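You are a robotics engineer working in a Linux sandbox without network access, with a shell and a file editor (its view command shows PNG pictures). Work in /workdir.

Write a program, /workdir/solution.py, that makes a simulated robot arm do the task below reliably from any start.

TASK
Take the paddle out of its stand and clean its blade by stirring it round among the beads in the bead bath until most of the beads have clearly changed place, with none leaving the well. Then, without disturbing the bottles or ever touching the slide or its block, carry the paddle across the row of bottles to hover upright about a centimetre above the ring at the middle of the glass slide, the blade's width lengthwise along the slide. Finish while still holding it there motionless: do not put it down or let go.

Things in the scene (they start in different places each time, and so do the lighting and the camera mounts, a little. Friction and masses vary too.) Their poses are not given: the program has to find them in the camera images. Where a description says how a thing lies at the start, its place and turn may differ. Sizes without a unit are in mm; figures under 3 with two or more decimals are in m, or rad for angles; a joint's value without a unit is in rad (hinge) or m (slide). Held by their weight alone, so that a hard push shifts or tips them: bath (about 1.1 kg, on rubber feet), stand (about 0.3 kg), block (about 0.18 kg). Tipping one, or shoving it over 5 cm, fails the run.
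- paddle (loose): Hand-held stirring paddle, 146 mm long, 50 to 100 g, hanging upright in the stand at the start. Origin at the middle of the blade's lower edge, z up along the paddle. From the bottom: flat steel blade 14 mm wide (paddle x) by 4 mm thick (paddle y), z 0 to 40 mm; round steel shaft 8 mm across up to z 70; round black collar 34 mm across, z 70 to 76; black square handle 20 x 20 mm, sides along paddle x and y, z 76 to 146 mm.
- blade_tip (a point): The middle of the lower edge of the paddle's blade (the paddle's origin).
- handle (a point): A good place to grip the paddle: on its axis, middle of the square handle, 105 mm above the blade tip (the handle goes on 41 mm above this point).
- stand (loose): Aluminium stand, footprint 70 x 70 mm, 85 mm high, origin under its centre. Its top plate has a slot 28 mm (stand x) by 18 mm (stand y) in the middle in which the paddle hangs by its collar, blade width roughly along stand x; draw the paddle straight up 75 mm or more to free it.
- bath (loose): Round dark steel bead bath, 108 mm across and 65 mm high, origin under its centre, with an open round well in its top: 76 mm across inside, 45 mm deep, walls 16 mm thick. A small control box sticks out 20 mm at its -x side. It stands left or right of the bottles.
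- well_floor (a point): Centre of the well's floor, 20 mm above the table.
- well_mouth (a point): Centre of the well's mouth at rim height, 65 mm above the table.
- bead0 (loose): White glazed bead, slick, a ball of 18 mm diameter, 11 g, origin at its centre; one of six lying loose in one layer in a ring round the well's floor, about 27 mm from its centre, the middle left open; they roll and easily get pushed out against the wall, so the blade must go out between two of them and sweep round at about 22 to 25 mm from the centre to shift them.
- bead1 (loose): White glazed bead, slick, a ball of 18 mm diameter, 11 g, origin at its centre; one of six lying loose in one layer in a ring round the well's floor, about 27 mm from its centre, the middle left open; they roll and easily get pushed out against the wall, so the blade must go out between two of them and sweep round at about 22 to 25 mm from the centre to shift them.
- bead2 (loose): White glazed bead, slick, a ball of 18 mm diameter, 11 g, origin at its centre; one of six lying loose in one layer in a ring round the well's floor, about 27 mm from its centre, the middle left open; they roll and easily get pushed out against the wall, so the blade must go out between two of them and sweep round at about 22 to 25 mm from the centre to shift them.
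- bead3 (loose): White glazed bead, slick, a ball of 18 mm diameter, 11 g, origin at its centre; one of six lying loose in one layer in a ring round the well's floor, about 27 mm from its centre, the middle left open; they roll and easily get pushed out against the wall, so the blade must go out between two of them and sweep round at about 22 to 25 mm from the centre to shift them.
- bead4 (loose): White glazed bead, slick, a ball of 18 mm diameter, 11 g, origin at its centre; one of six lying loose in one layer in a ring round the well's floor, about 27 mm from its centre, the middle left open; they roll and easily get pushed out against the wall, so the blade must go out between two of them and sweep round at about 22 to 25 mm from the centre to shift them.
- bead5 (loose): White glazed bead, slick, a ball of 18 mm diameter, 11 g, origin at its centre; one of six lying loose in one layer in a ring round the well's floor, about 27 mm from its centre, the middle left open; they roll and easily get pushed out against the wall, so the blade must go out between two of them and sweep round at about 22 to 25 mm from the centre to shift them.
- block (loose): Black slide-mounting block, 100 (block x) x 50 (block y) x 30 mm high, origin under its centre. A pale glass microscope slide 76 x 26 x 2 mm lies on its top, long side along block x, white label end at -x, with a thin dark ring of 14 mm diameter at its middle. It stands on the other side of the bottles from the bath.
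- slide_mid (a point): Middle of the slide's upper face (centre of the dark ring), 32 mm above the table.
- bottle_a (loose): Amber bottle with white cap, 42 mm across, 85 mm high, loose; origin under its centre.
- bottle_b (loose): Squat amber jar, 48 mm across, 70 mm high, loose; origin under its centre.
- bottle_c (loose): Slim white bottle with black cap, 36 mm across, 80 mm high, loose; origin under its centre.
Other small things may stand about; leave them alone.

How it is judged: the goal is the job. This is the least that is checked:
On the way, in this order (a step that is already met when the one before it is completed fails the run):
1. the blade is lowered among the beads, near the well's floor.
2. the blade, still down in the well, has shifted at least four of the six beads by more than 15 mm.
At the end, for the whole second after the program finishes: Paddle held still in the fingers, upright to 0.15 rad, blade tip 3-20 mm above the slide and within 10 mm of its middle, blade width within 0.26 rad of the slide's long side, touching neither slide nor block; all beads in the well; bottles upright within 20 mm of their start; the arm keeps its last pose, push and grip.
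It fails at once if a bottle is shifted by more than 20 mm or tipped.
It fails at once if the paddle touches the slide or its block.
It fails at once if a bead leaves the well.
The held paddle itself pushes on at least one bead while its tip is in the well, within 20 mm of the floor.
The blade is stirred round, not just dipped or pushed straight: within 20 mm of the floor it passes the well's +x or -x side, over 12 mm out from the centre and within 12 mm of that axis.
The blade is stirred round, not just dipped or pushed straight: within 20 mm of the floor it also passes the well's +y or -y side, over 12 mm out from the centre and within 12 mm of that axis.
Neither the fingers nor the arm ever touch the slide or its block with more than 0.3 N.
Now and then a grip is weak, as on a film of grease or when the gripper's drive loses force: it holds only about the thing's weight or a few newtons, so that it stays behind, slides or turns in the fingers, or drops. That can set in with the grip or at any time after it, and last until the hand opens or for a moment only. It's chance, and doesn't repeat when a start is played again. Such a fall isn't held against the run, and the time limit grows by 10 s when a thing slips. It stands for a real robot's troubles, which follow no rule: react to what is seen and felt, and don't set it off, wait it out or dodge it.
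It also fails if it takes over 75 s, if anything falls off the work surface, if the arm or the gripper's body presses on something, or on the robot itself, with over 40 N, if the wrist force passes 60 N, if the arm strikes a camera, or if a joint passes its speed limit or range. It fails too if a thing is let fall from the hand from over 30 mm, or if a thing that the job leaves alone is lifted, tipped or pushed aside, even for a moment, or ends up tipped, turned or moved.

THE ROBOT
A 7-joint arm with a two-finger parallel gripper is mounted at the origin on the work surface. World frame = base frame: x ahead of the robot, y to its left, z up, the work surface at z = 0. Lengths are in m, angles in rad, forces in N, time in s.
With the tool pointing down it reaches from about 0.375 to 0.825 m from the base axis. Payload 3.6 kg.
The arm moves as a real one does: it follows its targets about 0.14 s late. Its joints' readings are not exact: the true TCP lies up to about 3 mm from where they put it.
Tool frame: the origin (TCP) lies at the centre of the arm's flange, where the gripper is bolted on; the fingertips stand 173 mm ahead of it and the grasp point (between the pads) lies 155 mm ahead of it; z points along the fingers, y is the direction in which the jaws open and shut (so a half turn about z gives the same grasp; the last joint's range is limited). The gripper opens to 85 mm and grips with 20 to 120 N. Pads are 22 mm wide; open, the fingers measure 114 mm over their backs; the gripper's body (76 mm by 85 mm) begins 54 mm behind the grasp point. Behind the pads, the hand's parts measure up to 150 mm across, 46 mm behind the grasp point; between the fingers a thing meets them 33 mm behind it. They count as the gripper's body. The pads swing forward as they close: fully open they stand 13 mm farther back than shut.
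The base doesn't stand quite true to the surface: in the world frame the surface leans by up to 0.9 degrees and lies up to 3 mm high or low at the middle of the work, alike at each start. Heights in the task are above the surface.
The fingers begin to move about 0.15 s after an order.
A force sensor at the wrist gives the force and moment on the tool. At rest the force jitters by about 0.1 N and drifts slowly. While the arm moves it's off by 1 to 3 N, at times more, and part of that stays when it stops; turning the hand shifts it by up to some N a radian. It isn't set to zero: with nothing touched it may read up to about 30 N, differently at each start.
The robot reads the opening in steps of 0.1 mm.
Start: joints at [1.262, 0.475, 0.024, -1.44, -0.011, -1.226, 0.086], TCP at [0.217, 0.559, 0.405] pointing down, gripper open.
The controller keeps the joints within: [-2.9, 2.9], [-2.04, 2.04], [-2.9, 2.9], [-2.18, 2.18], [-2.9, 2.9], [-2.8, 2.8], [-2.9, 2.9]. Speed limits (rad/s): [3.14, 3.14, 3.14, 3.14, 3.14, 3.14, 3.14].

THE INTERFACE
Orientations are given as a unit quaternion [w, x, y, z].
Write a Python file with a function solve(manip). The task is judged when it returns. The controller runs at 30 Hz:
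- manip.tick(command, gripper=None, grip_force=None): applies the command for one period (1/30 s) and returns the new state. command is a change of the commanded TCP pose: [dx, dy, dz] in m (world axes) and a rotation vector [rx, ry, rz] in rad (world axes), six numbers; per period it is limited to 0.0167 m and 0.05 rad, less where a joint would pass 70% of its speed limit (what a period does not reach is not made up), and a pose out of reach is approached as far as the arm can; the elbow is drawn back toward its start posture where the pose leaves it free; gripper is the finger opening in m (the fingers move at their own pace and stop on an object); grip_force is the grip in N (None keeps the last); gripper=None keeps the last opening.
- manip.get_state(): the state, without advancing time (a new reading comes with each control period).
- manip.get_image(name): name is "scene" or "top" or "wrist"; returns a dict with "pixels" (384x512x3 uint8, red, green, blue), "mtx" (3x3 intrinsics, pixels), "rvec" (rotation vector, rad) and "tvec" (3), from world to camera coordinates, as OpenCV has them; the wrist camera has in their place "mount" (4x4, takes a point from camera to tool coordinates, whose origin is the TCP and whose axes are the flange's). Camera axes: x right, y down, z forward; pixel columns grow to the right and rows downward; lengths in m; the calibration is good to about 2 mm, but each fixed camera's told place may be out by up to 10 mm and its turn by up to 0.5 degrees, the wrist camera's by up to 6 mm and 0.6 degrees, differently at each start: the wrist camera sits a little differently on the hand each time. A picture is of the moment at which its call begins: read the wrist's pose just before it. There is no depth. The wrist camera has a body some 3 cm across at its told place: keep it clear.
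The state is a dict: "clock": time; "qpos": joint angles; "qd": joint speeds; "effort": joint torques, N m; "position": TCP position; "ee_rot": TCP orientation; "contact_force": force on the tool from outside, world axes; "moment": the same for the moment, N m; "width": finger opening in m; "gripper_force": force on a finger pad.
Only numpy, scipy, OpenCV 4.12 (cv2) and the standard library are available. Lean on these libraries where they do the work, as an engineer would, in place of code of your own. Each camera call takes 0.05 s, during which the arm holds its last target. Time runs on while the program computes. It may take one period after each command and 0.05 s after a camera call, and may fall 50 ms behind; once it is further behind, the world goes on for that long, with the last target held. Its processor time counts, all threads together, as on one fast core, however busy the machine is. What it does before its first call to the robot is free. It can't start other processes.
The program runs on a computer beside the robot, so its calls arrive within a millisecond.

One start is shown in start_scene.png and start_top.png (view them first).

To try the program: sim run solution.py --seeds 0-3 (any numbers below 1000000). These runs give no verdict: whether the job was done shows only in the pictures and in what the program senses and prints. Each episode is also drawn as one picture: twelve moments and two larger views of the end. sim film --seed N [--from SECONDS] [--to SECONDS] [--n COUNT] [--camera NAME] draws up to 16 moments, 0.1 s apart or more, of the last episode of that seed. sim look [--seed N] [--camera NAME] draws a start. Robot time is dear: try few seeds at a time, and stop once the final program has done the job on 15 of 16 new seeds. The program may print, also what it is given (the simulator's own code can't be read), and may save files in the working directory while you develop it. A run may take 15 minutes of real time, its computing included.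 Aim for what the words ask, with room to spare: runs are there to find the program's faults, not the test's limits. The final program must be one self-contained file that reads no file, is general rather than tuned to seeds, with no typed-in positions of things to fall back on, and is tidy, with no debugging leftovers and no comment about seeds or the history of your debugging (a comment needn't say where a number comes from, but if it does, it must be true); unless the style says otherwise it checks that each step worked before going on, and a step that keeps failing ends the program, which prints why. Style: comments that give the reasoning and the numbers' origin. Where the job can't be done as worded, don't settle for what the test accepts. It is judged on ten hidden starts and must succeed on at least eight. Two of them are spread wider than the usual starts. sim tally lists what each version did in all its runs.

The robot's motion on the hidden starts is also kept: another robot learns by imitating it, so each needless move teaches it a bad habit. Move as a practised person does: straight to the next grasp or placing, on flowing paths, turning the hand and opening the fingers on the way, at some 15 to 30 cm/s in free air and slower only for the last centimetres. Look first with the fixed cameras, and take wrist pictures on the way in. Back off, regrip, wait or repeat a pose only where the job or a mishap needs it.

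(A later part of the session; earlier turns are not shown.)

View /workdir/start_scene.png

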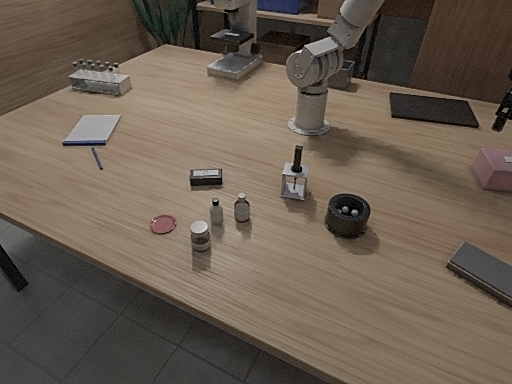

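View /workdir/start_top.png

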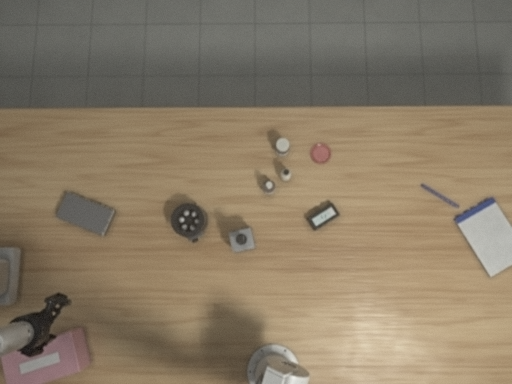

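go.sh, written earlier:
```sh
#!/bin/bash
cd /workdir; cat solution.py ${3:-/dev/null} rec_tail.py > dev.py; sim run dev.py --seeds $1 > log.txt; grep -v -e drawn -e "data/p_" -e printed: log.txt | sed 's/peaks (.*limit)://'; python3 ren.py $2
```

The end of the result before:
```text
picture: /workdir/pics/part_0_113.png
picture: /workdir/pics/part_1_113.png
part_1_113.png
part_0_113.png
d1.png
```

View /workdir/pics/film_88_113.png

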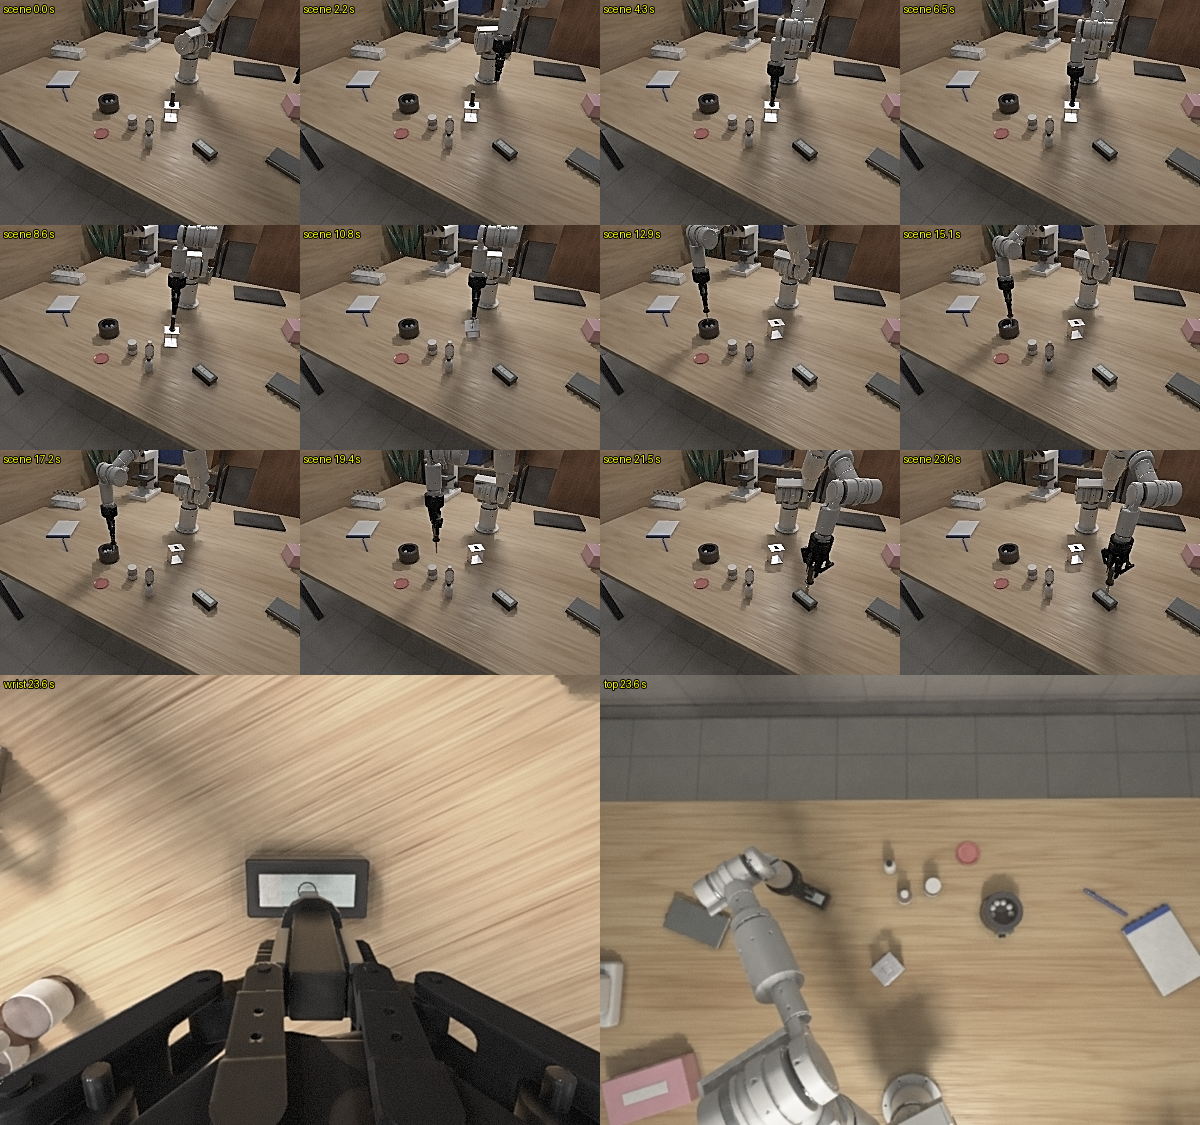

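```bash
cd /workdir && sim film --seed 113 --from 9.8 --to 11.4 --n 16 --camera scene; sim film --seed 113 --from 9.8 --to 11.4 --n 16 --camera wrist; grep -l "seed 113" /tmp/bash_jobs.*/*/stdout | xargs grep -A14 "seed 113: ran"
```

View /workdir/pics/part_0_113.png

View /workdir/pics/part_2_113.png

View /workdir/pics/part_3_113.png

```text
picture: /workdir/pics/part_2_113.png
picture: /workdir/pics/part_3_113.png
```

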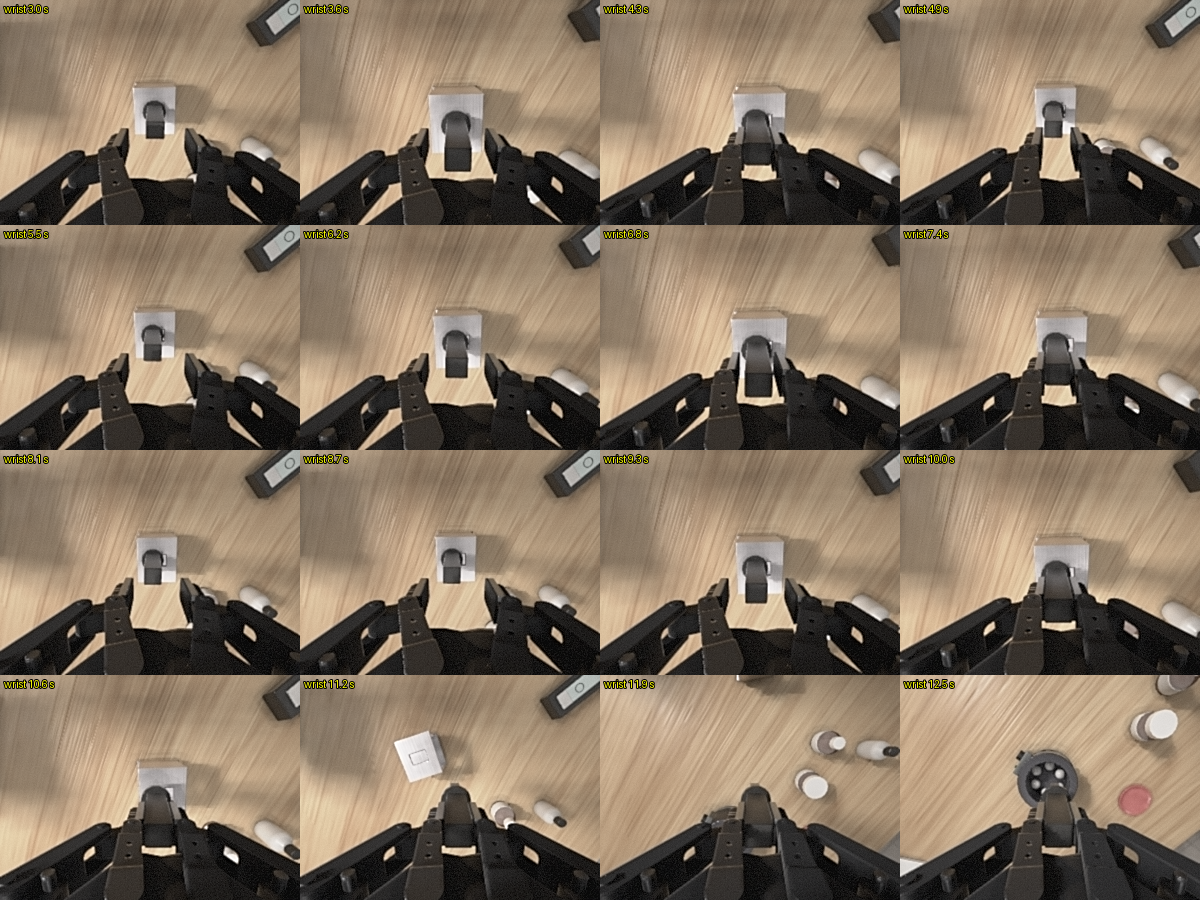

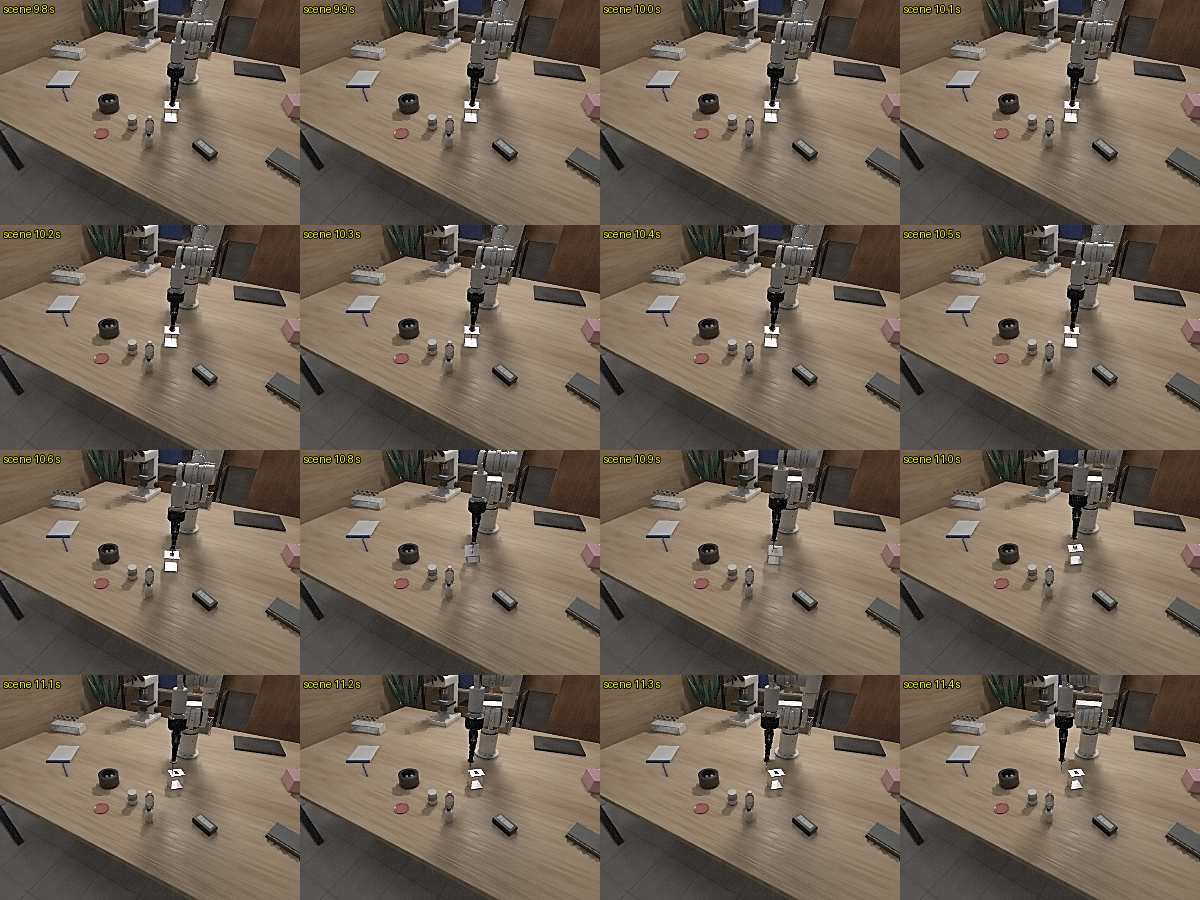

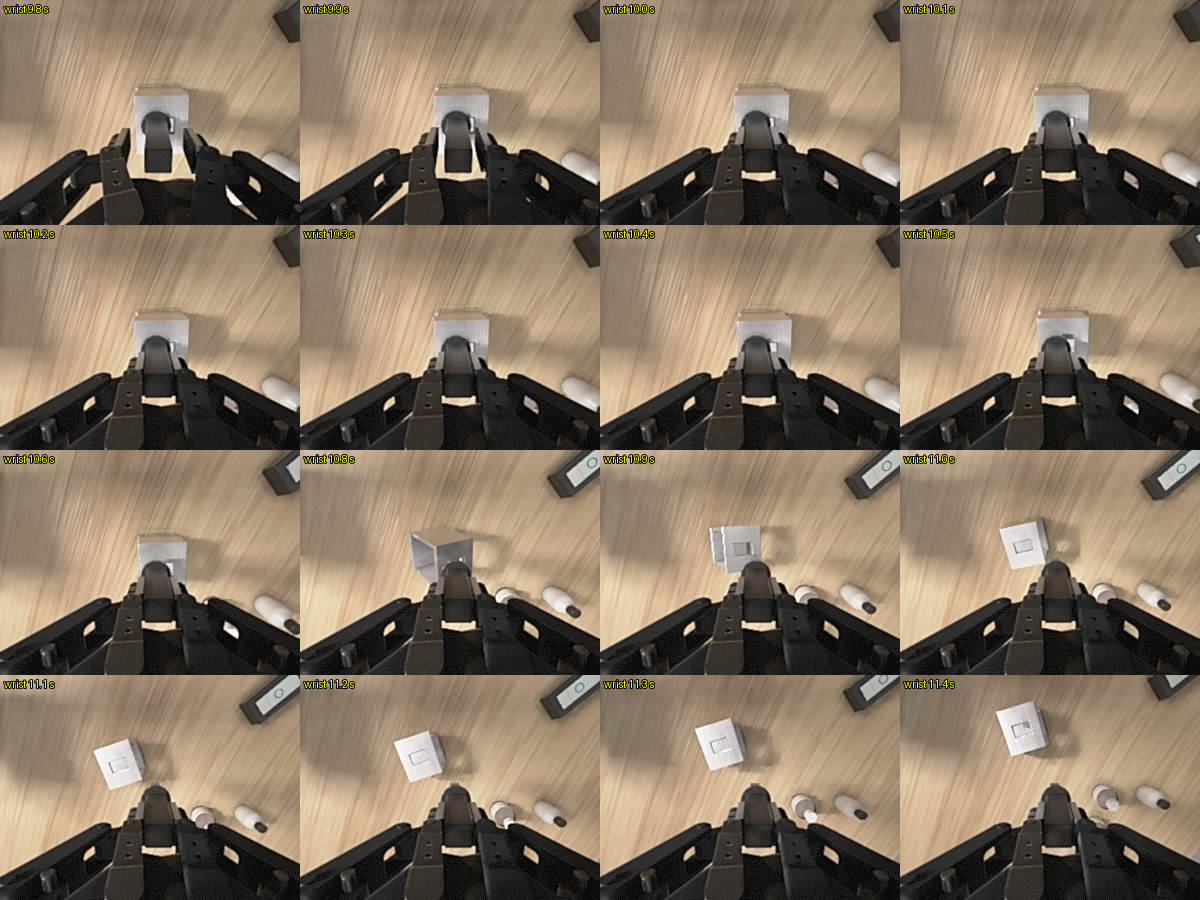

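```bash
cd /workdir && cat go.sh; cat inj_t.py; cat ed.py; cat t21.py | head -50; ls data | head -100; cat dev.py | head -60
```

```text
#!/bin/bash
cd /workdir; cat solution.py ${3:-/dev/null} rec_tail.py > dev.py; sim run dev.py --seeds $1 > log.txt; grep -v -e drawn -e "data/p_" -e printed: log.txt | sed 's/peaks (.*limit)://'; python3 ren.py $2


_solve0 = solve
def solve(manip):
    MODE = '@@'
    S = dict(t0=None, done=False, n=0)
    class F:
        def get_state(s): return manip.get_state()
        def get_image(s, n): return manip.get_image(n)
        def tick(s, c, gripper=None, grip_force=None):
            t = manip.get_state()['clock']
            if gripper == 0 and S['t0'] is None: S['t0'] = t
            if S['t0'] is not None and gripper: S['done'] = True
            on = S['t0'] is not None and not S['done']; dt = t - S['t0'] if on else -1
            fake = None
            if on and MODE == 'behind': gripper = .0205; fake = 60. if dt > .35 else None
            if on and MODE == 'weak' and dt > 5: fake = 4.
            if on and MODE in ('slide', 'stirslide', 'drop') and dt > (5 if MODE == 'stirslide' else 8.6):
                S['n'] += 1
                if S['n'] <= {'slide': 2, 'stirslide': 3, 'drop': 15}[MODE]: gripper = .0205
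            st = dict(manip.tick(c, gripper=gripper, grip_force=grip_force))
            if on and MODE == 'behind' and st['position'][2] > .333: st['width'] = .005
            if fake is not None: st['gripper_force'] = fake
            return st
    _solve0(F())
s=open('solution.py').read()
def rep(a,b):
    global s
    assert s.count(a)==1,(s.count(a),a); s=s.replace(a,b)
def between(a,b,new):
    global s
    i=s.index(a); j=s.index(b,i) if b else len(s); s=s[:i]+new+s[j:]
def save(): open('solution.py','w').write(s)
from solution import *
import pickle,sys,glob
np.set_printoptions(precision=1,suppress=True,linewidth=200)
for f in sorted(sum([glob.glob(f'data/{a}.pkl') for a in sys.argv[1:]],[])):
    r=pickle.load(open(f,'rb')); P=[p for p in r['pics'] if p[2]=='wrist']
    j=Job.__new__(Job); j.poses=survey(View(r['pics'][0][1])); j.mount=calibrate_wrist(P[0][1]); j.sighted=set(); j.grip=None
    sites=np.zeros((0,2)); filled=None; em=0; still=0; t0=None; ev=[]; none=0; n=0; ever=None; nb=[]
    for st,w,_ in P[1:-1]:
        v=View(w,tool_pose(st),j.mount); p=st['position']
        if not .012<st['width']<.026:
            j.grip=None
            if np.linalg.norm(p[:2]-j.poses['stand'][:2])<.1 and j.locate(v,'stand'):
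                h=sight_hanging(v,j.poses['stand']); hang=h if h is not None else j.poses['stand']+[0,0,HANG,0]
            continue
        if j.grip is None:
            x,_,z=(hang[:3]+[0,0,GRIP_AT]-p)@v.tool[:3,:3]; g,q=fit_grip(v,[x,0,z,0],[.001,.001,.001,.007],(5,3,2)); j.grip=g if q>.6 else np.array([x,0,z,0]); continue
        g=sight_grip(v,j.grip); n+=1
        if g is None: none+=1
        else:
            d=g-j.grip
            if abs(d[2])<.002 and abs(d[3])<.04: j.grip=j.grip+d/3
            else: j.grip=g; ev.append('%.1fs:%.0f/%.2f'%(st['clock'],d[2]*1e3,d[3]))
        if np.linalg.norm(p[:2]-j.poses['bath'][:2])<.1:
            if p[2]>.312 and t0 is None:
                if j.locate(v,'bath'):
                    if len(sites): still+=check_sites(v,j.poses['bath'],sites,j.grip)[0].sum()
                    b=find_beads(v,j.poses['bath'],j.grip)[0]; nb.append(len(b))
                    if len(b)>=len(sites): sites=b
            elif p[2]<.312 and len(sites):
                if t0 is None: t0=st['clock']; filled=np.ones(len(sites),bool); ever=~filled
                if st['clock']>t0+3.4: continue
                j.locate(v,'bath',0); e,fu=check_sites(v,j.poses['bath'],sites,j.grip); em+=(filled&e).sum(); filled=(filled|fu)&~e; ever|=e
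    print(f[5:-4],'beads',nb,'false-empty',still,'emptied',em,'sites',None if ever is None else ever.sum(),'| grip none %d/%d'%(none,n),ev)
a_0.pkl
a_1.pkl
a_2.pkl
a_3.pkl
b_0.pkl
b_1.pkl
b_2.pkl
b_3.pkl
b_4.pkl
b_5.pkl
b_6.pkl
b_7.pkl
c_10.pkl
c_11.pkl
c_12.pkl
c_13.pkl
c_14.pkl
c_15.pkl
c_8.pkl
c_9.pkl
cal_4.pkl
cal_6.pkl
d_11.pkl
d_15.pkl
d_20.pkl
d_21.pkl
d_22.pkl
d_23.pkl
d_24.pkl
d_25.pkl
d_26.pkl
d_27.pkl
d_28.pkl
d_29.pkl
d_30.pkl
d_31.pkl
d_32.pkl
d_8.pkl
e_33.pkl
e_34.pkl
e_35.pkl
e_36.pkl
f_40.pkl
f_41.pkl
f_42.pkl
f_43.pkl
fly_12.pkl
fly_13.pkl
fly_14.pkl
fly_15.pkl
g_43.pkl
g_44.pkl
h_102.pkl
h_104.pkl
h_109.pkl
h_110.pkl
n1_0.pkl
n1_1.pkl
n1_4.pkl
n1_6.pkl
start_0.pkl
start_1.pkl
start_10.pkl
start_11.pkl
start_12.pkl
start_13.pkl
start_14.pkl
start_15.pkl
start_2.pkl
start_3.pkl
start_4.pkl
start_5.pkl
start_6.pkl
start_7.pkl
start_8.pkl
start_9.pkl
"""Take the paddle from its stand, stir the bead bath, and hover over the slide's ring.

The top camera finds stand, bath and block to a centimetre or two. On each approach the
wrist camera fits the thing's known edges to about a millimetre, and it also watches how
the paddle sits in the fingers. Motion is a sum of overlapping smooth strokes, so corners
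are rounded and corrections blend in without a stop. Lengths in m, angles in rad.
"""
import cv2
import numpy as np
from scipy.optimize import least_squares
from scipy.spatial.transform import Rotation

cv2.setNumThreads(1)

# Sizes from the task description.
TOP = {"stand": 0.085, "bath": 0.065, "block": 0.032}   # height of the face that is fitted
HANG = 0.085 - 0.070     # blade tip above the table while the collar rests on the stand
FLOOR = 0.020            # the well's floor
BEAD_R = 0.009
PAD_Z = 0.155            # grasp point ahead of the flange

# Choices.
GRIP_AT = 0.122          # above the tip: the handle's end stays 9 mm short of the palm
OPENING = 0.050          # 15 mm of room on each side of the handle
GRIP_FORCE = 60.0
FIRM = 0.75 * GRIP_FORCE  # a sound grip reads within a tenth of the force asked for
CARRY = 0.118            # tip height in transit: some 30 mm over the bottles and the stand
STIR_Z = FLOOR + 0.005   # clear of the floor, yet below the beads' equator (9 mm)
# The stirring loop is an ellipse. Where the blade points at the wall it is 25 mm out, as the task
# advises. Where the blade comes round to lie along the wall it must be on the beads' own track
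# (38 - 9 mm), or its flat wedges them against the wall and shoves the bath; the wedge starts
# early, so the long axis is skewed ahead of that place. The blade's corner keeps 3 mm of room.
STIR_LOOP, STIR_SKEW = np.array([0.029, 0.0245]), -0.4
STIR_RATE = 2.6          # rad/s, 7 cm/s at the blade
HOVER = 0.011            # "about a centimetre"
SPEED, TURN_RATE = 0.27, 0.9   # cruising, in m/s and rad/s
SEARCH = 0.028           # the top camera may be out by 10 mm plus 0.5 degrees at 1.2 m,
                         # and the fit to its coarse pixels by some 5 mm more
DT = 1 / 30
LAG = 0.14               # the arm follows its targets this late


class Failure(Exception):
    """A step cannot be done; the program ends and says why."""


class Mishap(Exception):
    """Something went wrong that backing off and trying again may mend."""


class Contact(Mishap):
    """The wrist feels a push where none was expected."""


class Slip(Mishap):
    """The grip does not hold the paddle."""


# ---------------------------------------------------------------- geometry
```

```bash
cd /workdir && cat rec_tail.py; cat > t22.py <<'E'
from solution import *
import pickle,sys,glob
np.set_printoptions(precision=1,suppress=True,linewidth=200)
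for f in sorted(sum([glob.glob(f'data/{a}.pkl') for a in sys.argv[1:]],[])):
    r=pickle.load(open(f,'rb')); P=[p for p in r['pics'] if p[2]=='wrist']
    j=Job.__new__(Job); j.poses=survey(View(r['pics'][0][1])); j.mount=calibrate_wrist(P[0][1]); j.sighted=set(); j.grip=None
    hang=None; out=[]
    for st,w,_ in P[1:-1]:
        v=View(w,tool_pose(st),j.mount); p=st['position']
        if not .012<st['width']<.026:
            j.grip=None
            if np.linalg.norm(p[:2]-j.poses['stand'][:2])<.1 and j.locate(v,'stand'):
                h=sight_hanging(v,j.poses['stand']); hang=h if h is not None else hang
            continue
        if j.grip is None:
            S=j.poses['stand'].copy(); R=rot_z(S[3])
            x,_,z=(hang[:3]+[0,0,GRIP_AT]-p)@v.tool[:3,:3]; g,q=fit_grip(v,[x,0,z,0],[.001,.001,.001,.007],(5,3,2)); j.grip=g if q>.6 else np.array([x,0,z,0])
            tip=lambda s:(tool_pose(s)[:3,:3]@in_hand(j.grip,np.zeros(3))+s['position']-S[:3])@R*1e3
            L=[l[0] if not isinstance(l,dict) else l for l in r['log']]
            T=np.array([tip(s) for s in L if st['clock']<=s['clock']<st['clock']+1.2]); 
            at=[T[np.argmin(abs(T[:,2]-z))][:2] for z in (35,45,65,85)]
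            print(f[5:-4],'r %.2f'%np.hypot(*S[:2]),'hang',((hang[:3]-S[:3])@R*1e3)[:2],'tip0',tip(st),'at',*at)
E
python3 - <<'E'
import pickle;r=pickle.load(open('/workdir/data/h_104.pkl','rb'));print(r.keys()); 
for k in r: print(k,type(r[k][0]))
E
python3 t22.py 'd_*' 'e_*' 'f_4[012]' 'g_*' 'h_*' 2>&1 | tail -50
```

```text


# ---- development wrapper: records everything
_solve = solve
def solve(manip):
    import pickle, time, traceback
    rec = {'pics': [], 'log': []}
    class M:
        def get_state(s): return manip.get_state()
        def get_image(s, n):
            st = manip.get_state(); im = manip.get_image(n); rec['pics'].append((st, im, n)); return im
        def tick(s, c, gripper=None, grip_force=None):
            st = manip.tick(c, gripper=gripper, grip_force=grip_force); rec['log'].append((st, np.array(c), gripper)); return st
    try: _solve(M())
    except Exception: print(traceback.format_exc())
    for n in ('wrist', 'scene'): M().get_image(n)
    f = 'data/p_%d.pkl' % int(time.time() * 1e6); pickle.dump(rec, open(f, 'wb')); print(f)
dict_keys(['pics', 'log'])
pics <class 'tuple'>
log <class 'tuple'>
d_11 r 0.43 hang [-0.9 -0.9] tip0 [-1.2 -0.6 16. ] at [-5.2 -3. ] [-3.8 -1.9] [-3.3 -1.7] [-2.9 -1.4]
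d_15 r 0.43 hang [-0.   0.1] tip0 [ 0.3 -1.  15.1] at [-2.6 -2. ] [-2.3 -1.9] [-1.7 -1.8] [-1.2 -1.6]
d_20 r 0.46 hang [-0.2 -0.4] tip0 [-1.  -0.  14.7] at [-3.1 -2.9] [-2.4 -2.6] [-1.7 -2.5] [-1.3 -2.2]
d_21 r 0.58 hang [-2.   1.3] tip0 [-1.9 -0.3 14.1] at [-4.6 -0.5] [-3.3 -0.4] [-2.8 -0.3] [-2.2 -0.4]
d_22 r 0.57 hang [-1.  -0.5] tip0 [-0.7 -1.  14.5] at [-3.3 -0.7] [-2.3 -0.9] [-1.7 -1.1] [-1.2 -1.3]
d_23 r 0.57 hang [0.2 0.2] tip0 [ 1.1 -0.3 13.6] at [-1.7  0.7] [-0.7  0.2] [-0.2 -0.2] [ 0.2 -0.5]
d_24 r 0.51 hang [-0.1  0.3] tip0 [ 0.8  0.3 14.9] at [-1.8  2.3] [-1.3  1.7] [-0.9  1.2] [-0.4  1. ]
d_25 r 0.50 hang [0.7 0.3] tip0 [ 0. -0. 15.] at [-2.3 -2.7] [-1.5 -1.9] [-1.2 -1.6] [-0.8 -1. ]
d_26 r 0.48 hang [-0.3 -0.2] tip0 [ 0.  -1.  15.7] at [-3.5 -1.6] [-2.7 -1.7] [-2.1 -2. ] [-1.6 -2.4]
d_27 r 0.49 hang [-1.4  1.8] tip0 [-0.2  0.5 14.2] at [-3.3  0.6] [-2.8  0.5] [-2.2  0.3] [-1.7  0. ]
d_28 r 0.58 hang [ 0.6 -0.7] tip0 [ 0.9 -0.9 15.3] at [-0.5  0.7] [-0.3  0.4] [-0.1 -0. ] [ 0.4 -0.3]
d_29 r 0.57 hang [-0.4  0.9] tip0 [ 0.2  0.1 15.3] at [-2.4  0.4] [-1.4  0.2] [-0.8  0. ] [-0.3 -0.2]
d_30 r 0.48 hang [-0.7 -0.2] tip0 [-1.2 -0.3 16.5] at [-5.2 -2.4] [-3.1 -1.4] [-2.6 -1.6] [-2.1 -1.1]
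d_31 r 0.44 hang [-0.1  0.6] tip0 [ 1.4 -0.3 14.4] at [-0.9  1.2] [-1.   1.3] [-0.4  1. ] [0.1 0.8]
d_32 r 0.55 hang [ 0.3 -1.1] tip0 [-0.1 -1.3 16. ] at [-4.5 -2.6] [-1.6 -1.8] [-1.2 -1.6] [-0.5 -1.5]
d_8 r 0.51 hang [-0.7  0. ] tip0 [-0.8 -0.9 14.8] at [-4.1 -0.5] [-3.  -0.7] [-2.4 -0.7] [-1.9 -0.8]
e_33 r 0.51 hang [ 0.5 -0.4] tip0 [ 0.5 -0.8 15.7] at [-4. -0.] [-1.6 -0.5] [-1.1 -0.5] [-0.4 -0.7]
e_34 r 0.44 hang [-1.2  0.5] tip0 [-0.8 -0.1 14.7] at [-3.9 -0.3] [-3.5 -0.2] [-2.9 -0.2] [-2.4 -0.5]
e_35 r 0.56 hang [-0.5  0.9] tip0 [-0.9 -0.1 14.3] at [-3.5 -0.2] [-2.3 -0.1] [-1.8 -0.1] [-1.2 -0.2]
e_36 r 0.55 hang [ 0.  -0.4] tip0 [-0.1 -0.9 15. ] at [-2.9 -1.7] [-1.8 -1.4] [-1.4 -1.3] [-0.7 -1.2]
f_40 r 0.44 hang [-0.1 -0.2] tip0 [-0.8 -0.2 15.7] at [-3.1 -1.5] [-2.5 -0.7] [-2.4 -0.7] [-1.2  0.1]
f_40 r 0.44 hang [-3.3 -0.7] tip0 [-3.1 -0.6 15.4] at [-5.  -3.6] [-4.4 -4.2] [-3.9 -3.8] [-3.4 -3.4]
f_41 r 0.55 hang [-1.6  1.6] tip0 [-1.5  0.3 14.1] at [-4.1  0.8] [-3.   0.4] [-2.6  0.3] [-2.   0.1]
f_41 r 0.55 hang [-1.   1.9] tip0 [-0.5  1.  14.1] at [-3.4  1.9] [-2.4  1.7] [-1.8  1.5] [-1.3  1.3]
f_42 r 0.50 hang [ 0.3 -0.9] tip0 [ 1.1 -0.6 14.9] at [-2.1 -0.1] [-1.3 -0.6] [-0.8 -0.8] [-0.2 -0.8]
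f_42 r 0.50 hang [-1.3 -0.7] tip0 [-1.  -0.6 15.1] at [-3.2 -1.2] [-3.8 -1.5] [-3.2 -1.9] [-2.5 -1.8]
g_43 r 0.47 hang [-0.4 -1. ] tip0 [-0.1 -1.2 16. ] at [-4.8 -1.8] [-2.7 -2.1] [-2.3 -2.3] [-1.6 -2.7]
g_44 r 0.52 hang [-1.7  0.3] tip0 [-2.2 -0.1 14.3] at [-5.  -2.1] [-4.1 -1.5] [-3.7 -1.1] [-3.2 -0.9]
h_102 r 0.48 hang [0.5 1.1] tip0 [ 0.9  1.  14.8] at [-1.8  2.2] [-1.4  2. ] [-0.9  1.7] [-0.5  1.2]
h_104 r 0.58 hang [0.4 0.3] tip0 [ 1.3 -0.6 14.7] at [-1.2  0.4] [-0.2 -0.2] [ 0.1 -0.4] [ 0.6 -0.9]
h_109 r 0.49 hang [-1.   0.1] tip0 [-1.6 -0.4 14.7] at [-4.7 -0.9] [-3.7 -0.9] [-3.3 -1.1] [-2.6 -0.7]
h_110 r 0.59 hang [0.7 0.7] tip0 [ 1.5  0.2 14.5] at [ 4.2 -0.9] [ 1.4 -0.6] [ 1.1 -0.8] [ 0.5 -0.7]
h_110 r 0.59 hang [ 0.9 -0. ] tip0 [ 0.6 -0.5 14.1] at [ 3.1 -0.3] [ 2.  -0.4] [ 1.3 -0.4] [ 0.8 -0.3]
```

```bash
cd /workdir && cat > t23.py <<'E'
from solution import *
import pickle,sys,glob
np.set_printoptions(precision=1,suppress=True,linewidth=200)
for f in ['d_30','d_11','h_110','d_28']:
    r=pickle.load(open(f'data/{f}.pkl','rb')); L=r['log']
    i=next(k for k,l in enumerate(L) if l[0]['gripper_force']>45)
    def tip(s): T=tool_pose(s); return T[:3,:3]@[0,0,.277]+T[:3,3]
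    p0=L[i][0]['position'];R=rot_z(np.arctan2(p0[1],p0[0])); t0=tip(L[i][0]); c=np.zeros(3); print(f)
    for s,cm,g in L[i+1:i+26]:
        c+=cm[:3]; print('%.2f'%(s['clock']-L[i][0]['clock']),'cmd',c@R*1e3,'tcp',(s['position']-p0)@R*1e3,'tip',(tip(s)-t0)@R*1e3,'F',(s['contact_force']-L[i-8][0]['contact_force'])@R)
E
python3 t23.py
```

```text
d_30
0.08 cmd [0.  0.  0.1] tcp [ 0.2  0.1 -0. ] tip [-0.1 -0.  -0. ] F [ 0.1 -0.1  9. ]
0.12 cmd [0.  0.  0.5] tcp [ 0.2  0.1 -0. ] tip [-0.1 -0.  -0. ] F [ 0.2 -0.2  9.1]
0.15 cmd [0.  0.  1.3] tcp [ 0.2  0.1 -0. ] tip [-0.1 -0.  -0. ] F [ 0.3 -0.2  8. ]
0.18 cmd [0.  0.  2.7] tcp [0.2 0.1 0. ] tip [-0.1  0.   0. ] F [ 0.3 -0.3  5.5]
0.22 cmd [0.  0.  4.7] tcp [0.1 0.1 0.1] tip [-0.   0.   0.1] F [ 0.4 -0.4  1.5]
0.25 cmd [0.  0.  7.4] tcp [0.1 0.2 0.3] tip [-0.   0.1  0.3] F [ 0.2 -0.1 -1.8]
0.28 cmd [ 0.  0. 11.] tcp [-0.1  0.1  1.1] tip [-0.4  0.1  1.1] F [ 1.1  0.1 -1.6]
0.32 cmd [ 0.   0.  15.3] tcp [-0.7 -0.   2.4] tip [-1.5 -0.1  2.4] F [ 0.   0.1 -1.8]
0.35 cmd [ 0.   0.  20.3] tcp [-1.5 -0.2  4.3] tip [-2.8 -0.3  4.3] F [ 0.5 -0.6 -2.3]
0.38 cmd [ 0.   0.  29.7] tcp [-2.2 -0.3  7.1] tip [-4.2 -0.3  7.1] F [ 0.5 -0.7 -2.2]
0.47 cmd [ 0.   0.  40.4] tcp [-2.3 -0.2 18.5] tip [-4.5 -0.2 18.5] F [0.6 1.4 0.1]
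0.50 cmd [ 0.   0.  47.4] tcp [-1.8 -0.2 22.9] tip [-3.2 -0.1 22.9] F [ 1.   0.9 -1.2]
0.53 cmd [ 0.   0.  54.5] tcp [-1.4 -0.3 28. ] tip [-2.2 -0.2 28. ] F [ 1.5  1.  -0.9]
0.57 cmd [ 0.   0.  61.5] tcp [-1.3 -0.4 34. ] tip [-2.1 -0.4 34. ] F [ 0.9  0.5 -1.6]
0.60 cmd [ 0.   0.  68.2] tcp [-1.3 -0.6 40.4] tip [-1.9 -0.5 40.4] F [ 0.7  0.1 -1.6]
0.63 cmd [ 0.   0.  74.5] tcp [-1.2 -0.7 47.1] tip [-1.7 -0.6 47.1] F [ 1.  -0.1 -2.6]
0.67 cmd [ 0.   0.  83.4] tcp [-1.1 -0.7 53.8] tip [-1.6 -0.6 53.8] F [-0.6  0.  -1.4]
0.75 cmd [ 0.  -0.1 90.6] tcp [-1.  -0.5 70.3] tip [-1.1 -0.4 70.3] F [ 0.3 -0.1  0.2]
0.78 cmd [ 0.1 -0.2 94. ] tcp [-0.9 -0.3 75.4] tip [-0.8 -0.2 75.4] F [ 0.7  0.1 -1.6]
0.82 cmd [ 0.3 -0.6 96.7] tcp [-1.1 -0.1 80. ] tip [-1.1  0.1 80. ] F [ 0.2 -0.3 -1.6]
0.85 cmd [ 0.7 -1.2 98.6] tcp [-1.1  0.  84.4] tip [-1.3  0.2 84.4] F [ 0.1 -0.6 -1.5]
0.88 cmd [ 1.2 -2.1 99.9] tcp [-1.   0.2 88.4] tip [-1.1  0.4 88.4] F [ 0.6 -0.5 -0.8]
0.92 cmd [  2.   -3.3 100.7] tcp [-0.8  0.5 91.8] tip [-0.9  0.7 91.8] F [ 0.8 -0.  -0.3]
0.95 cmd [  3.  -5. 101.] tcp [-0.4  0.7 94.6] tip [-0.4  0.9 94.6] F [ 1.4  0.  -0.2]
0.98 cmd [  4.2  -7.  101.1] tcp [ 0.1  1.  96.8] tip [ 0.2  1.2 96.8] F [ 0.8  0.  -1.4]
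d_11
0.08 cmd [0.  0.  0.1] tcp [ 0.1  0.1 -0. ] tip [-0. -0. -0.] F [-0.2  0.8  9.1]
0.12 cmd [0.  0.  0.5] tcp [ 0.1  0.1 -0. ] tip [-0. -0. -0.] F [-0.2  1.   9.4]
0.15 cmd [0.  0.  1.3] tcp [ 0.1  0.1 -0. ] tip [-0.1 -0.  -0. ] F [-0.2  0.8  9.7]
0.18 cmd [0.  0.  2.7] tcp [ 0.2  0.1 -0. ] tip [-0.1 -0.  -0. ] F [-0.2  0.8 10.2]
0.22 cmd [0.  0.  4.7] tcp [ 0.2  0.2 -0. ] tip [-0.1 -0.1 -0. ] F [-0.4  0.6  9.7]
0.25 cmd [0.  0.  7.5] tcp [0.2 0.3 0. ] tip [-0.1 -0.1  0. ] F [1.5 0.8 5.4]
0.28 cmd [ 0.  0. 11.] tcp [-0.4  0.3  0.2] tip [-1.4 -0.1  0.2] F [-0.   0.6 -1.2]
0.32 cmd [ 0.   0.  15.4] tcp [-1.1  0.1  1.1] tip [-3.  -0.4  1.1] F [ 0.2  0.6 -1.2]
0.35 cmd [ 0.   0.  20.5] tcp [-1.7 -0.2  2.9] tip [-4.4 -0.7  2.9] F [-0.4  0.5 -1.4]
0.38 cmd [ 0.   0.  29.9] tcp [-2.1 -0.5  5.8] tip [-5.4 -0.9  5.8] F [-0.1  1.3 -1.8]
0.47 cmd [ 0.   0.  40.7] tcp [-1.6 -0.1 17.1] tip [-4.6 -0.4 17.1] F [-0.2  0.6  0.4]
0.50 cmd [ 0.   0.  47.7] tcp [-1.2  0.1 21.3] tip [-3.4 -0.1 21.4] F [ 0.3  0.4 -1. ]
0.53 cmd [ 0.   0.  54.9] tcp [-0.9  0.2 26.4] tip [-2.9 -0.1 26.4] F [-0.4  1.  -1.3]
0.57 cmd [ 0.   0.  61.9] tcp [-0.9  0.2 32.3] tip [-3.  -0.1 32.3] F [ 0.2  0.1 -0.8]
0.60 cmd [ 0.   0.  68.7] tcp [-0.8  0.1 38.7] tip [-2.8 -0.1 38.8] F [ 0.5 -0.7 -0.4]
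0.63 cmd [ 0.   0.  75.1] tcp [-0.7  0.1 45.4] tip [-2.6 -0.1 45.4] F [ 0.2 -1.3 -0.4]
0.67 cmd [ 0.   0.  84.1] tcp [-0.7  0.1 52.2] tip [-2.4 -0.1 52.2] F [ 0.4 -0.6 -0.1]
0.75 cmd [ 0.  -0.1 91.2] tcp [-0.5  0.2 68.8] tip [-1.8 -0.  68.8] F [-0.9  0.7  2. ]
0.78 cmd [ 0.1 -0.4 94.7] tcp [-0.4  0.3 73.8] tip [-1.6  0.1 73.8] F [-0.   1.2  0.5]
0.82 cmd [ 0.3 -1.  97.4] tcp [-0.6  0.4 78.5] tip [-2.   0.2 78.5] F [-0.4  1.2  0. ]
0.85 cmd [ 0.5 -2.1 99.4] tcp [-0.7  0.4 83. ] tip [-2.1  0.2 83. ] F [-0.2  0.7 -0.6]
0.88 cmd [  0.9  -3.7 100.7] tcp [-0.7  0.5 87.1] tip [-2.   0.2 87.1] F [0.  0.1 0.4]
0.92 cmd [  1.5  -6.  101.4] tcp [-0.5  0.6 90.5] tip [-1.8  0.3 90.5] F [0.1 0.2 0.4]
0.95 cmd [  2.2  -8.9 101.8] tcp [-0.3  0.7 93.4] tip [-1.5  0.4 93.4] F [-0.7  0.7  0.2]
0.98 cmd [  3.1 -12.6 101.9] tcp [ 0.2 -0.1 95.6] tip [-0.9 -0.2 95.6] F [-0.   2.5  0.2]
h_110
0.03 cmd [0. 0. 0.] tcp [-0.1  0.2  0.1] tip [0.  0.2 0.1] F [-0.5  0.1 -0.9]
0.12 cmd [0.  0.  0.1] tcp [-0.1  0.5  0.7] tip [0.2 0.7 0.7] F [-0.3 -0.4 -1.2]
0.15 cmd [0.  0.  0.5] tcp [-0.1  0.6  0.9] tip [0.3 0.7 0.9] F [-0.5  0.  -1. ]
0.18 cmd [0.  0.  1.3] tcp [-0.1  0.7  1.1] tip [0.4 0.9 1.1] F [-0.6 -0.3 -1.3]
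0.22 cmd [0.  0.  2.7] tcp [-0.1  0.7  1.4] tip [0.5 1.  1.4] F [-0.6  0.  -1.1]
0.25 cmd [0.  0.  4.8] tcp [-0.1  0.8  1.9] tip [0.7 1.  1.9] F [-0.8 -0.1 -1.7]
0.28 cmd [0.  0.  7.7] tcp [0.  0.9 2.7] tip [1.1 1.1 2.7] F [-0.4  0.2 -1.6]
0.32 cmd [ 0.   0.  11.3] tcp [0.  0.9 3.8] tip [1.3 1.1 3.8] F [ 0.1  0.2 -1.6]
0.35 cmd [ 0.   0.  15.7] tcp [-0.4  0.9  5.2] tip [0.5 1.1 5.2] F [-0.6 -0.2 -1.7]
0.38 cmd [ 0.   0.  20.9] tcp [-1.1  0.8  7.1] tip [-0.7  1.   7.1] F [-0.2  0.3 -1.7]
0.42 cmd [ 0.   0.  30.6] tcp [-1.7  0.7  9.8] tip [-2.   1.   9.8] F [-1.  -0.2 -1.8]
0.50 cmd [ 0.   0.  41.6] tcp [-1.8  0.8 21.2] tip [-2.7  1.1 21.3] F [-0.9  0.4  0.2]
0.53 cmd [ 0.   0.  48.8] tcp [-1.3  0.8 26. ] tip [-1.2  1.1 26. ] F [-1.   0.8 -0.9]
0.57 cmd [ 0.   0.  56.1] tcp [-0.7  0.8 31.3] tip [ 0.   1.1 31.3] F [ 1.  -0.1 -1.3]
0.60 cmd [ 0.   0.  63.3] tcp [-0.7  0.9 37.4] tip [ 0.1  1.2 37.3] F [ 0.1  0.3 -1.5]
0.63 cmd [ 0.   0.  70.3] tcp [-0.6  0.9 44. ] tip [ 0.2  1.2 44. ] F [-0.5 -0.2 -0.9]
0.67 cmd [ 0.   0.  76.8] tcp [-0.6  0.9 50.9] tip [ 0.4  1.2 50.9] F [-0.4 -1.3 -1.5]
0.70 cmd [ 0.  0. 86.] tcp [-0.5  0.9 57.8] tip [ 0.6  1.2 57.8] F [ 0.5 -0.7 -1.1]
0.78 cmd [-0.   0.1 93.3] tcp [-0.4  0.9 75. ] tip [ 1.   1.2 75. ] F [-0.3 -0.3 -0.3]
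0.82 cmd [-0.   0.1 93.3] tcp [-0.4  0.8 80.3] tip [ 1.3  1.1 80.3] F [-0.3 -0.1 -0.5]
0.85 cmd [-0.   0.2 93.3] tcp [-0.5  0.8 84.9] tip [ 1.2  1.2 84.9] F [-1.1  0.2 -0.5]
0.88 cmd [-0.   0.2 93.4] tcp [-0.5  0.9 88.6] tip [ 1.2  1.2 88.6] F [-0.6  0.  -0.3]
0.92 cmd [ 0.   0.1 93.5] tcp [-0.5  1.  91.2] tip [ 1.2  1.3 91.2] F [-0.6  0.3 -0.2]
0.95 cmd [ 0.1  0.1 93.7] tcp [-0.5  1.  92.8] tip [ 1.1  1.4 92.8] F [-0.6  0.1 -0.4]
0.98 cmd [ 0.2 -0.1 93.9] tcp [-0.5  1.1 93.7] tip [ 0.9  1.5 93.7] F [-0.7  0.2 -0.6]
d_28
0.08 cmd [0.  0.  0.1] tcp [-0. -0.  0.] tip [0. 0. 0.] F [ 0.4 -0.5  1.2]
0.12 cmd [0.  0.  0.5] tcp [-0. -0.  0.] tip [0. 0. 0.] F [ 0.  -0.5  1.5]
0.15 cmd [0.  0.  1.3] tcp [-0.1 -0.   0. ] tip [-0.  0.  0.] F [ 0.2 -0.3  1. ]
0.18 cmd [0.  0.  2.7] tcp [-0.1 -0.   0. ] tip [-0.  0.  0.] F [ 0.3 -0.4  0.9]
0.22 cmd [0.  0.  4.7] tcp [-0.1 -0.   0. ] tip [-0.1  0.   0. ] F [ 0.3 -0.5  0.9]
0.25 cmd [0.  0.  7.5] tcp [-0.3 -0.   0. ] tip [-0.6  0.   0. ] F [ 0.9 -0.6  1.6]
0.28 cmd [ 0.   0.  11.1] tcp [-0.7 -0.   0.1] tip [-1.8 -0.1  0.1] F [ 0.7 -0.1  1.8]
0.32 cmd [ 0.   0.  15.5] tcp [-1.2 -0.   0.3] tip [-3.3 -0.1  0.3] F [ 0.1 -0.2 -1.4]
0.35 cmd [ 0.   0.  20.6] tcp [-1.5 -0.1  1.6] tip [-4.5 -0.1  1.6] F [-0.3  0.2 -2.5]
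0.38 cmd [ 0.   0.  30.1] tcp [-1.6 -0.1  4.4] tip [-5.1 -0.2  4.4] F [-1.1  0.2 -2.1]
0.47 cmd [ 0.   0.  40.9] tcp [-0.9 -0.  16.4] tip [-3.5 -0.2 16.4] F [-1.2 -0.9  0.2]
0.50 cmd [ 0.   0.  48.1] tcp [-0.4  0.  21.4] tip [-2.1 -0.  21.4] F [-0.  -1.3 -1.8]
0.53 cmd [ 0.   0.  55.3] tcp [-0.2 -0.  26.8] tip [-1.7 -0.1 26.8] F [ 0.2 -1.  -1.6]
0.57 cmd [ 0.   0.  62.4] tcp [-0.3 -0.  32.9] tip [-1.7 -0.1 32.9] F [ 0.4 -1.1 -1.4]
0.60 cmd [ 0.   0.  69.2] tcp [-0.2 -0.  39.5] tip [-1.5 -0.1 39.5] F [-0.7 -0.6 -1. ]
0.63 cmd [ 0.   0.  75.6] tcp [-0.1 -0.  46.4] tip [-1.3 -0.2 46.4] F [-0.2 -0.3 -0.5]
0.67 cmd [ 0.   0.  84.6] tcp [-0.1 -0.1 53.3] tip [-1.1 -0.2 53.3] F [-0.4 -0.8 -0.2]
0.75 cmd [ 0.  -0.1 91.9] tcp [-0.   0.1 70.2] tip [-0.7 -0.  70.2] F [-0.6  0.1  0.6]
0.78 cmd [ 0.  -0.4 95.4] tcp [ 0.   0.3 75.4] tip [-0.4  0.2 75.4] F [-0.2 -0.1 -0.1]
0.82 cmd [ 0.  -1.  98.1] tcp [-0.1  0.5 80.1] tip [-0.7  0.5 80.1] F [ 0.1  0.4 -0.9]
0.85 cmd [  0.1  -2.2 100.1] tcp [-0.2  0.6 84.5] tip [-0.8  0.6 84.5] F [-0.3  0.6 -0.3]
0.88 cmd [  0.2  -3.8 101.4] tcp [-0.1  0.7 88.6] tip [-0.8  0.6 88.6] F [-0.4  0.3  0.3]
0.92 cmd [  0.3  -6.1 102.2] tcp [-0.1  0.7 92.1] tip [-0.6  0.6 92.1] F [ 0.4 -0.3  0.2]
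0.95 cmd [  0.4  -9.2 102.5] tcp [ 0.   0.7 94.9] tip [-0.5  0.6 94.9] F [ 0.4 -0.1 -0.1]
0.98 cmd [  0.6 -13.  102.6] tcp [ 0.2  0.6 97.1] tip [-0.3  0.5 97.1] F [ 0.6 -0.4  0.3]
```

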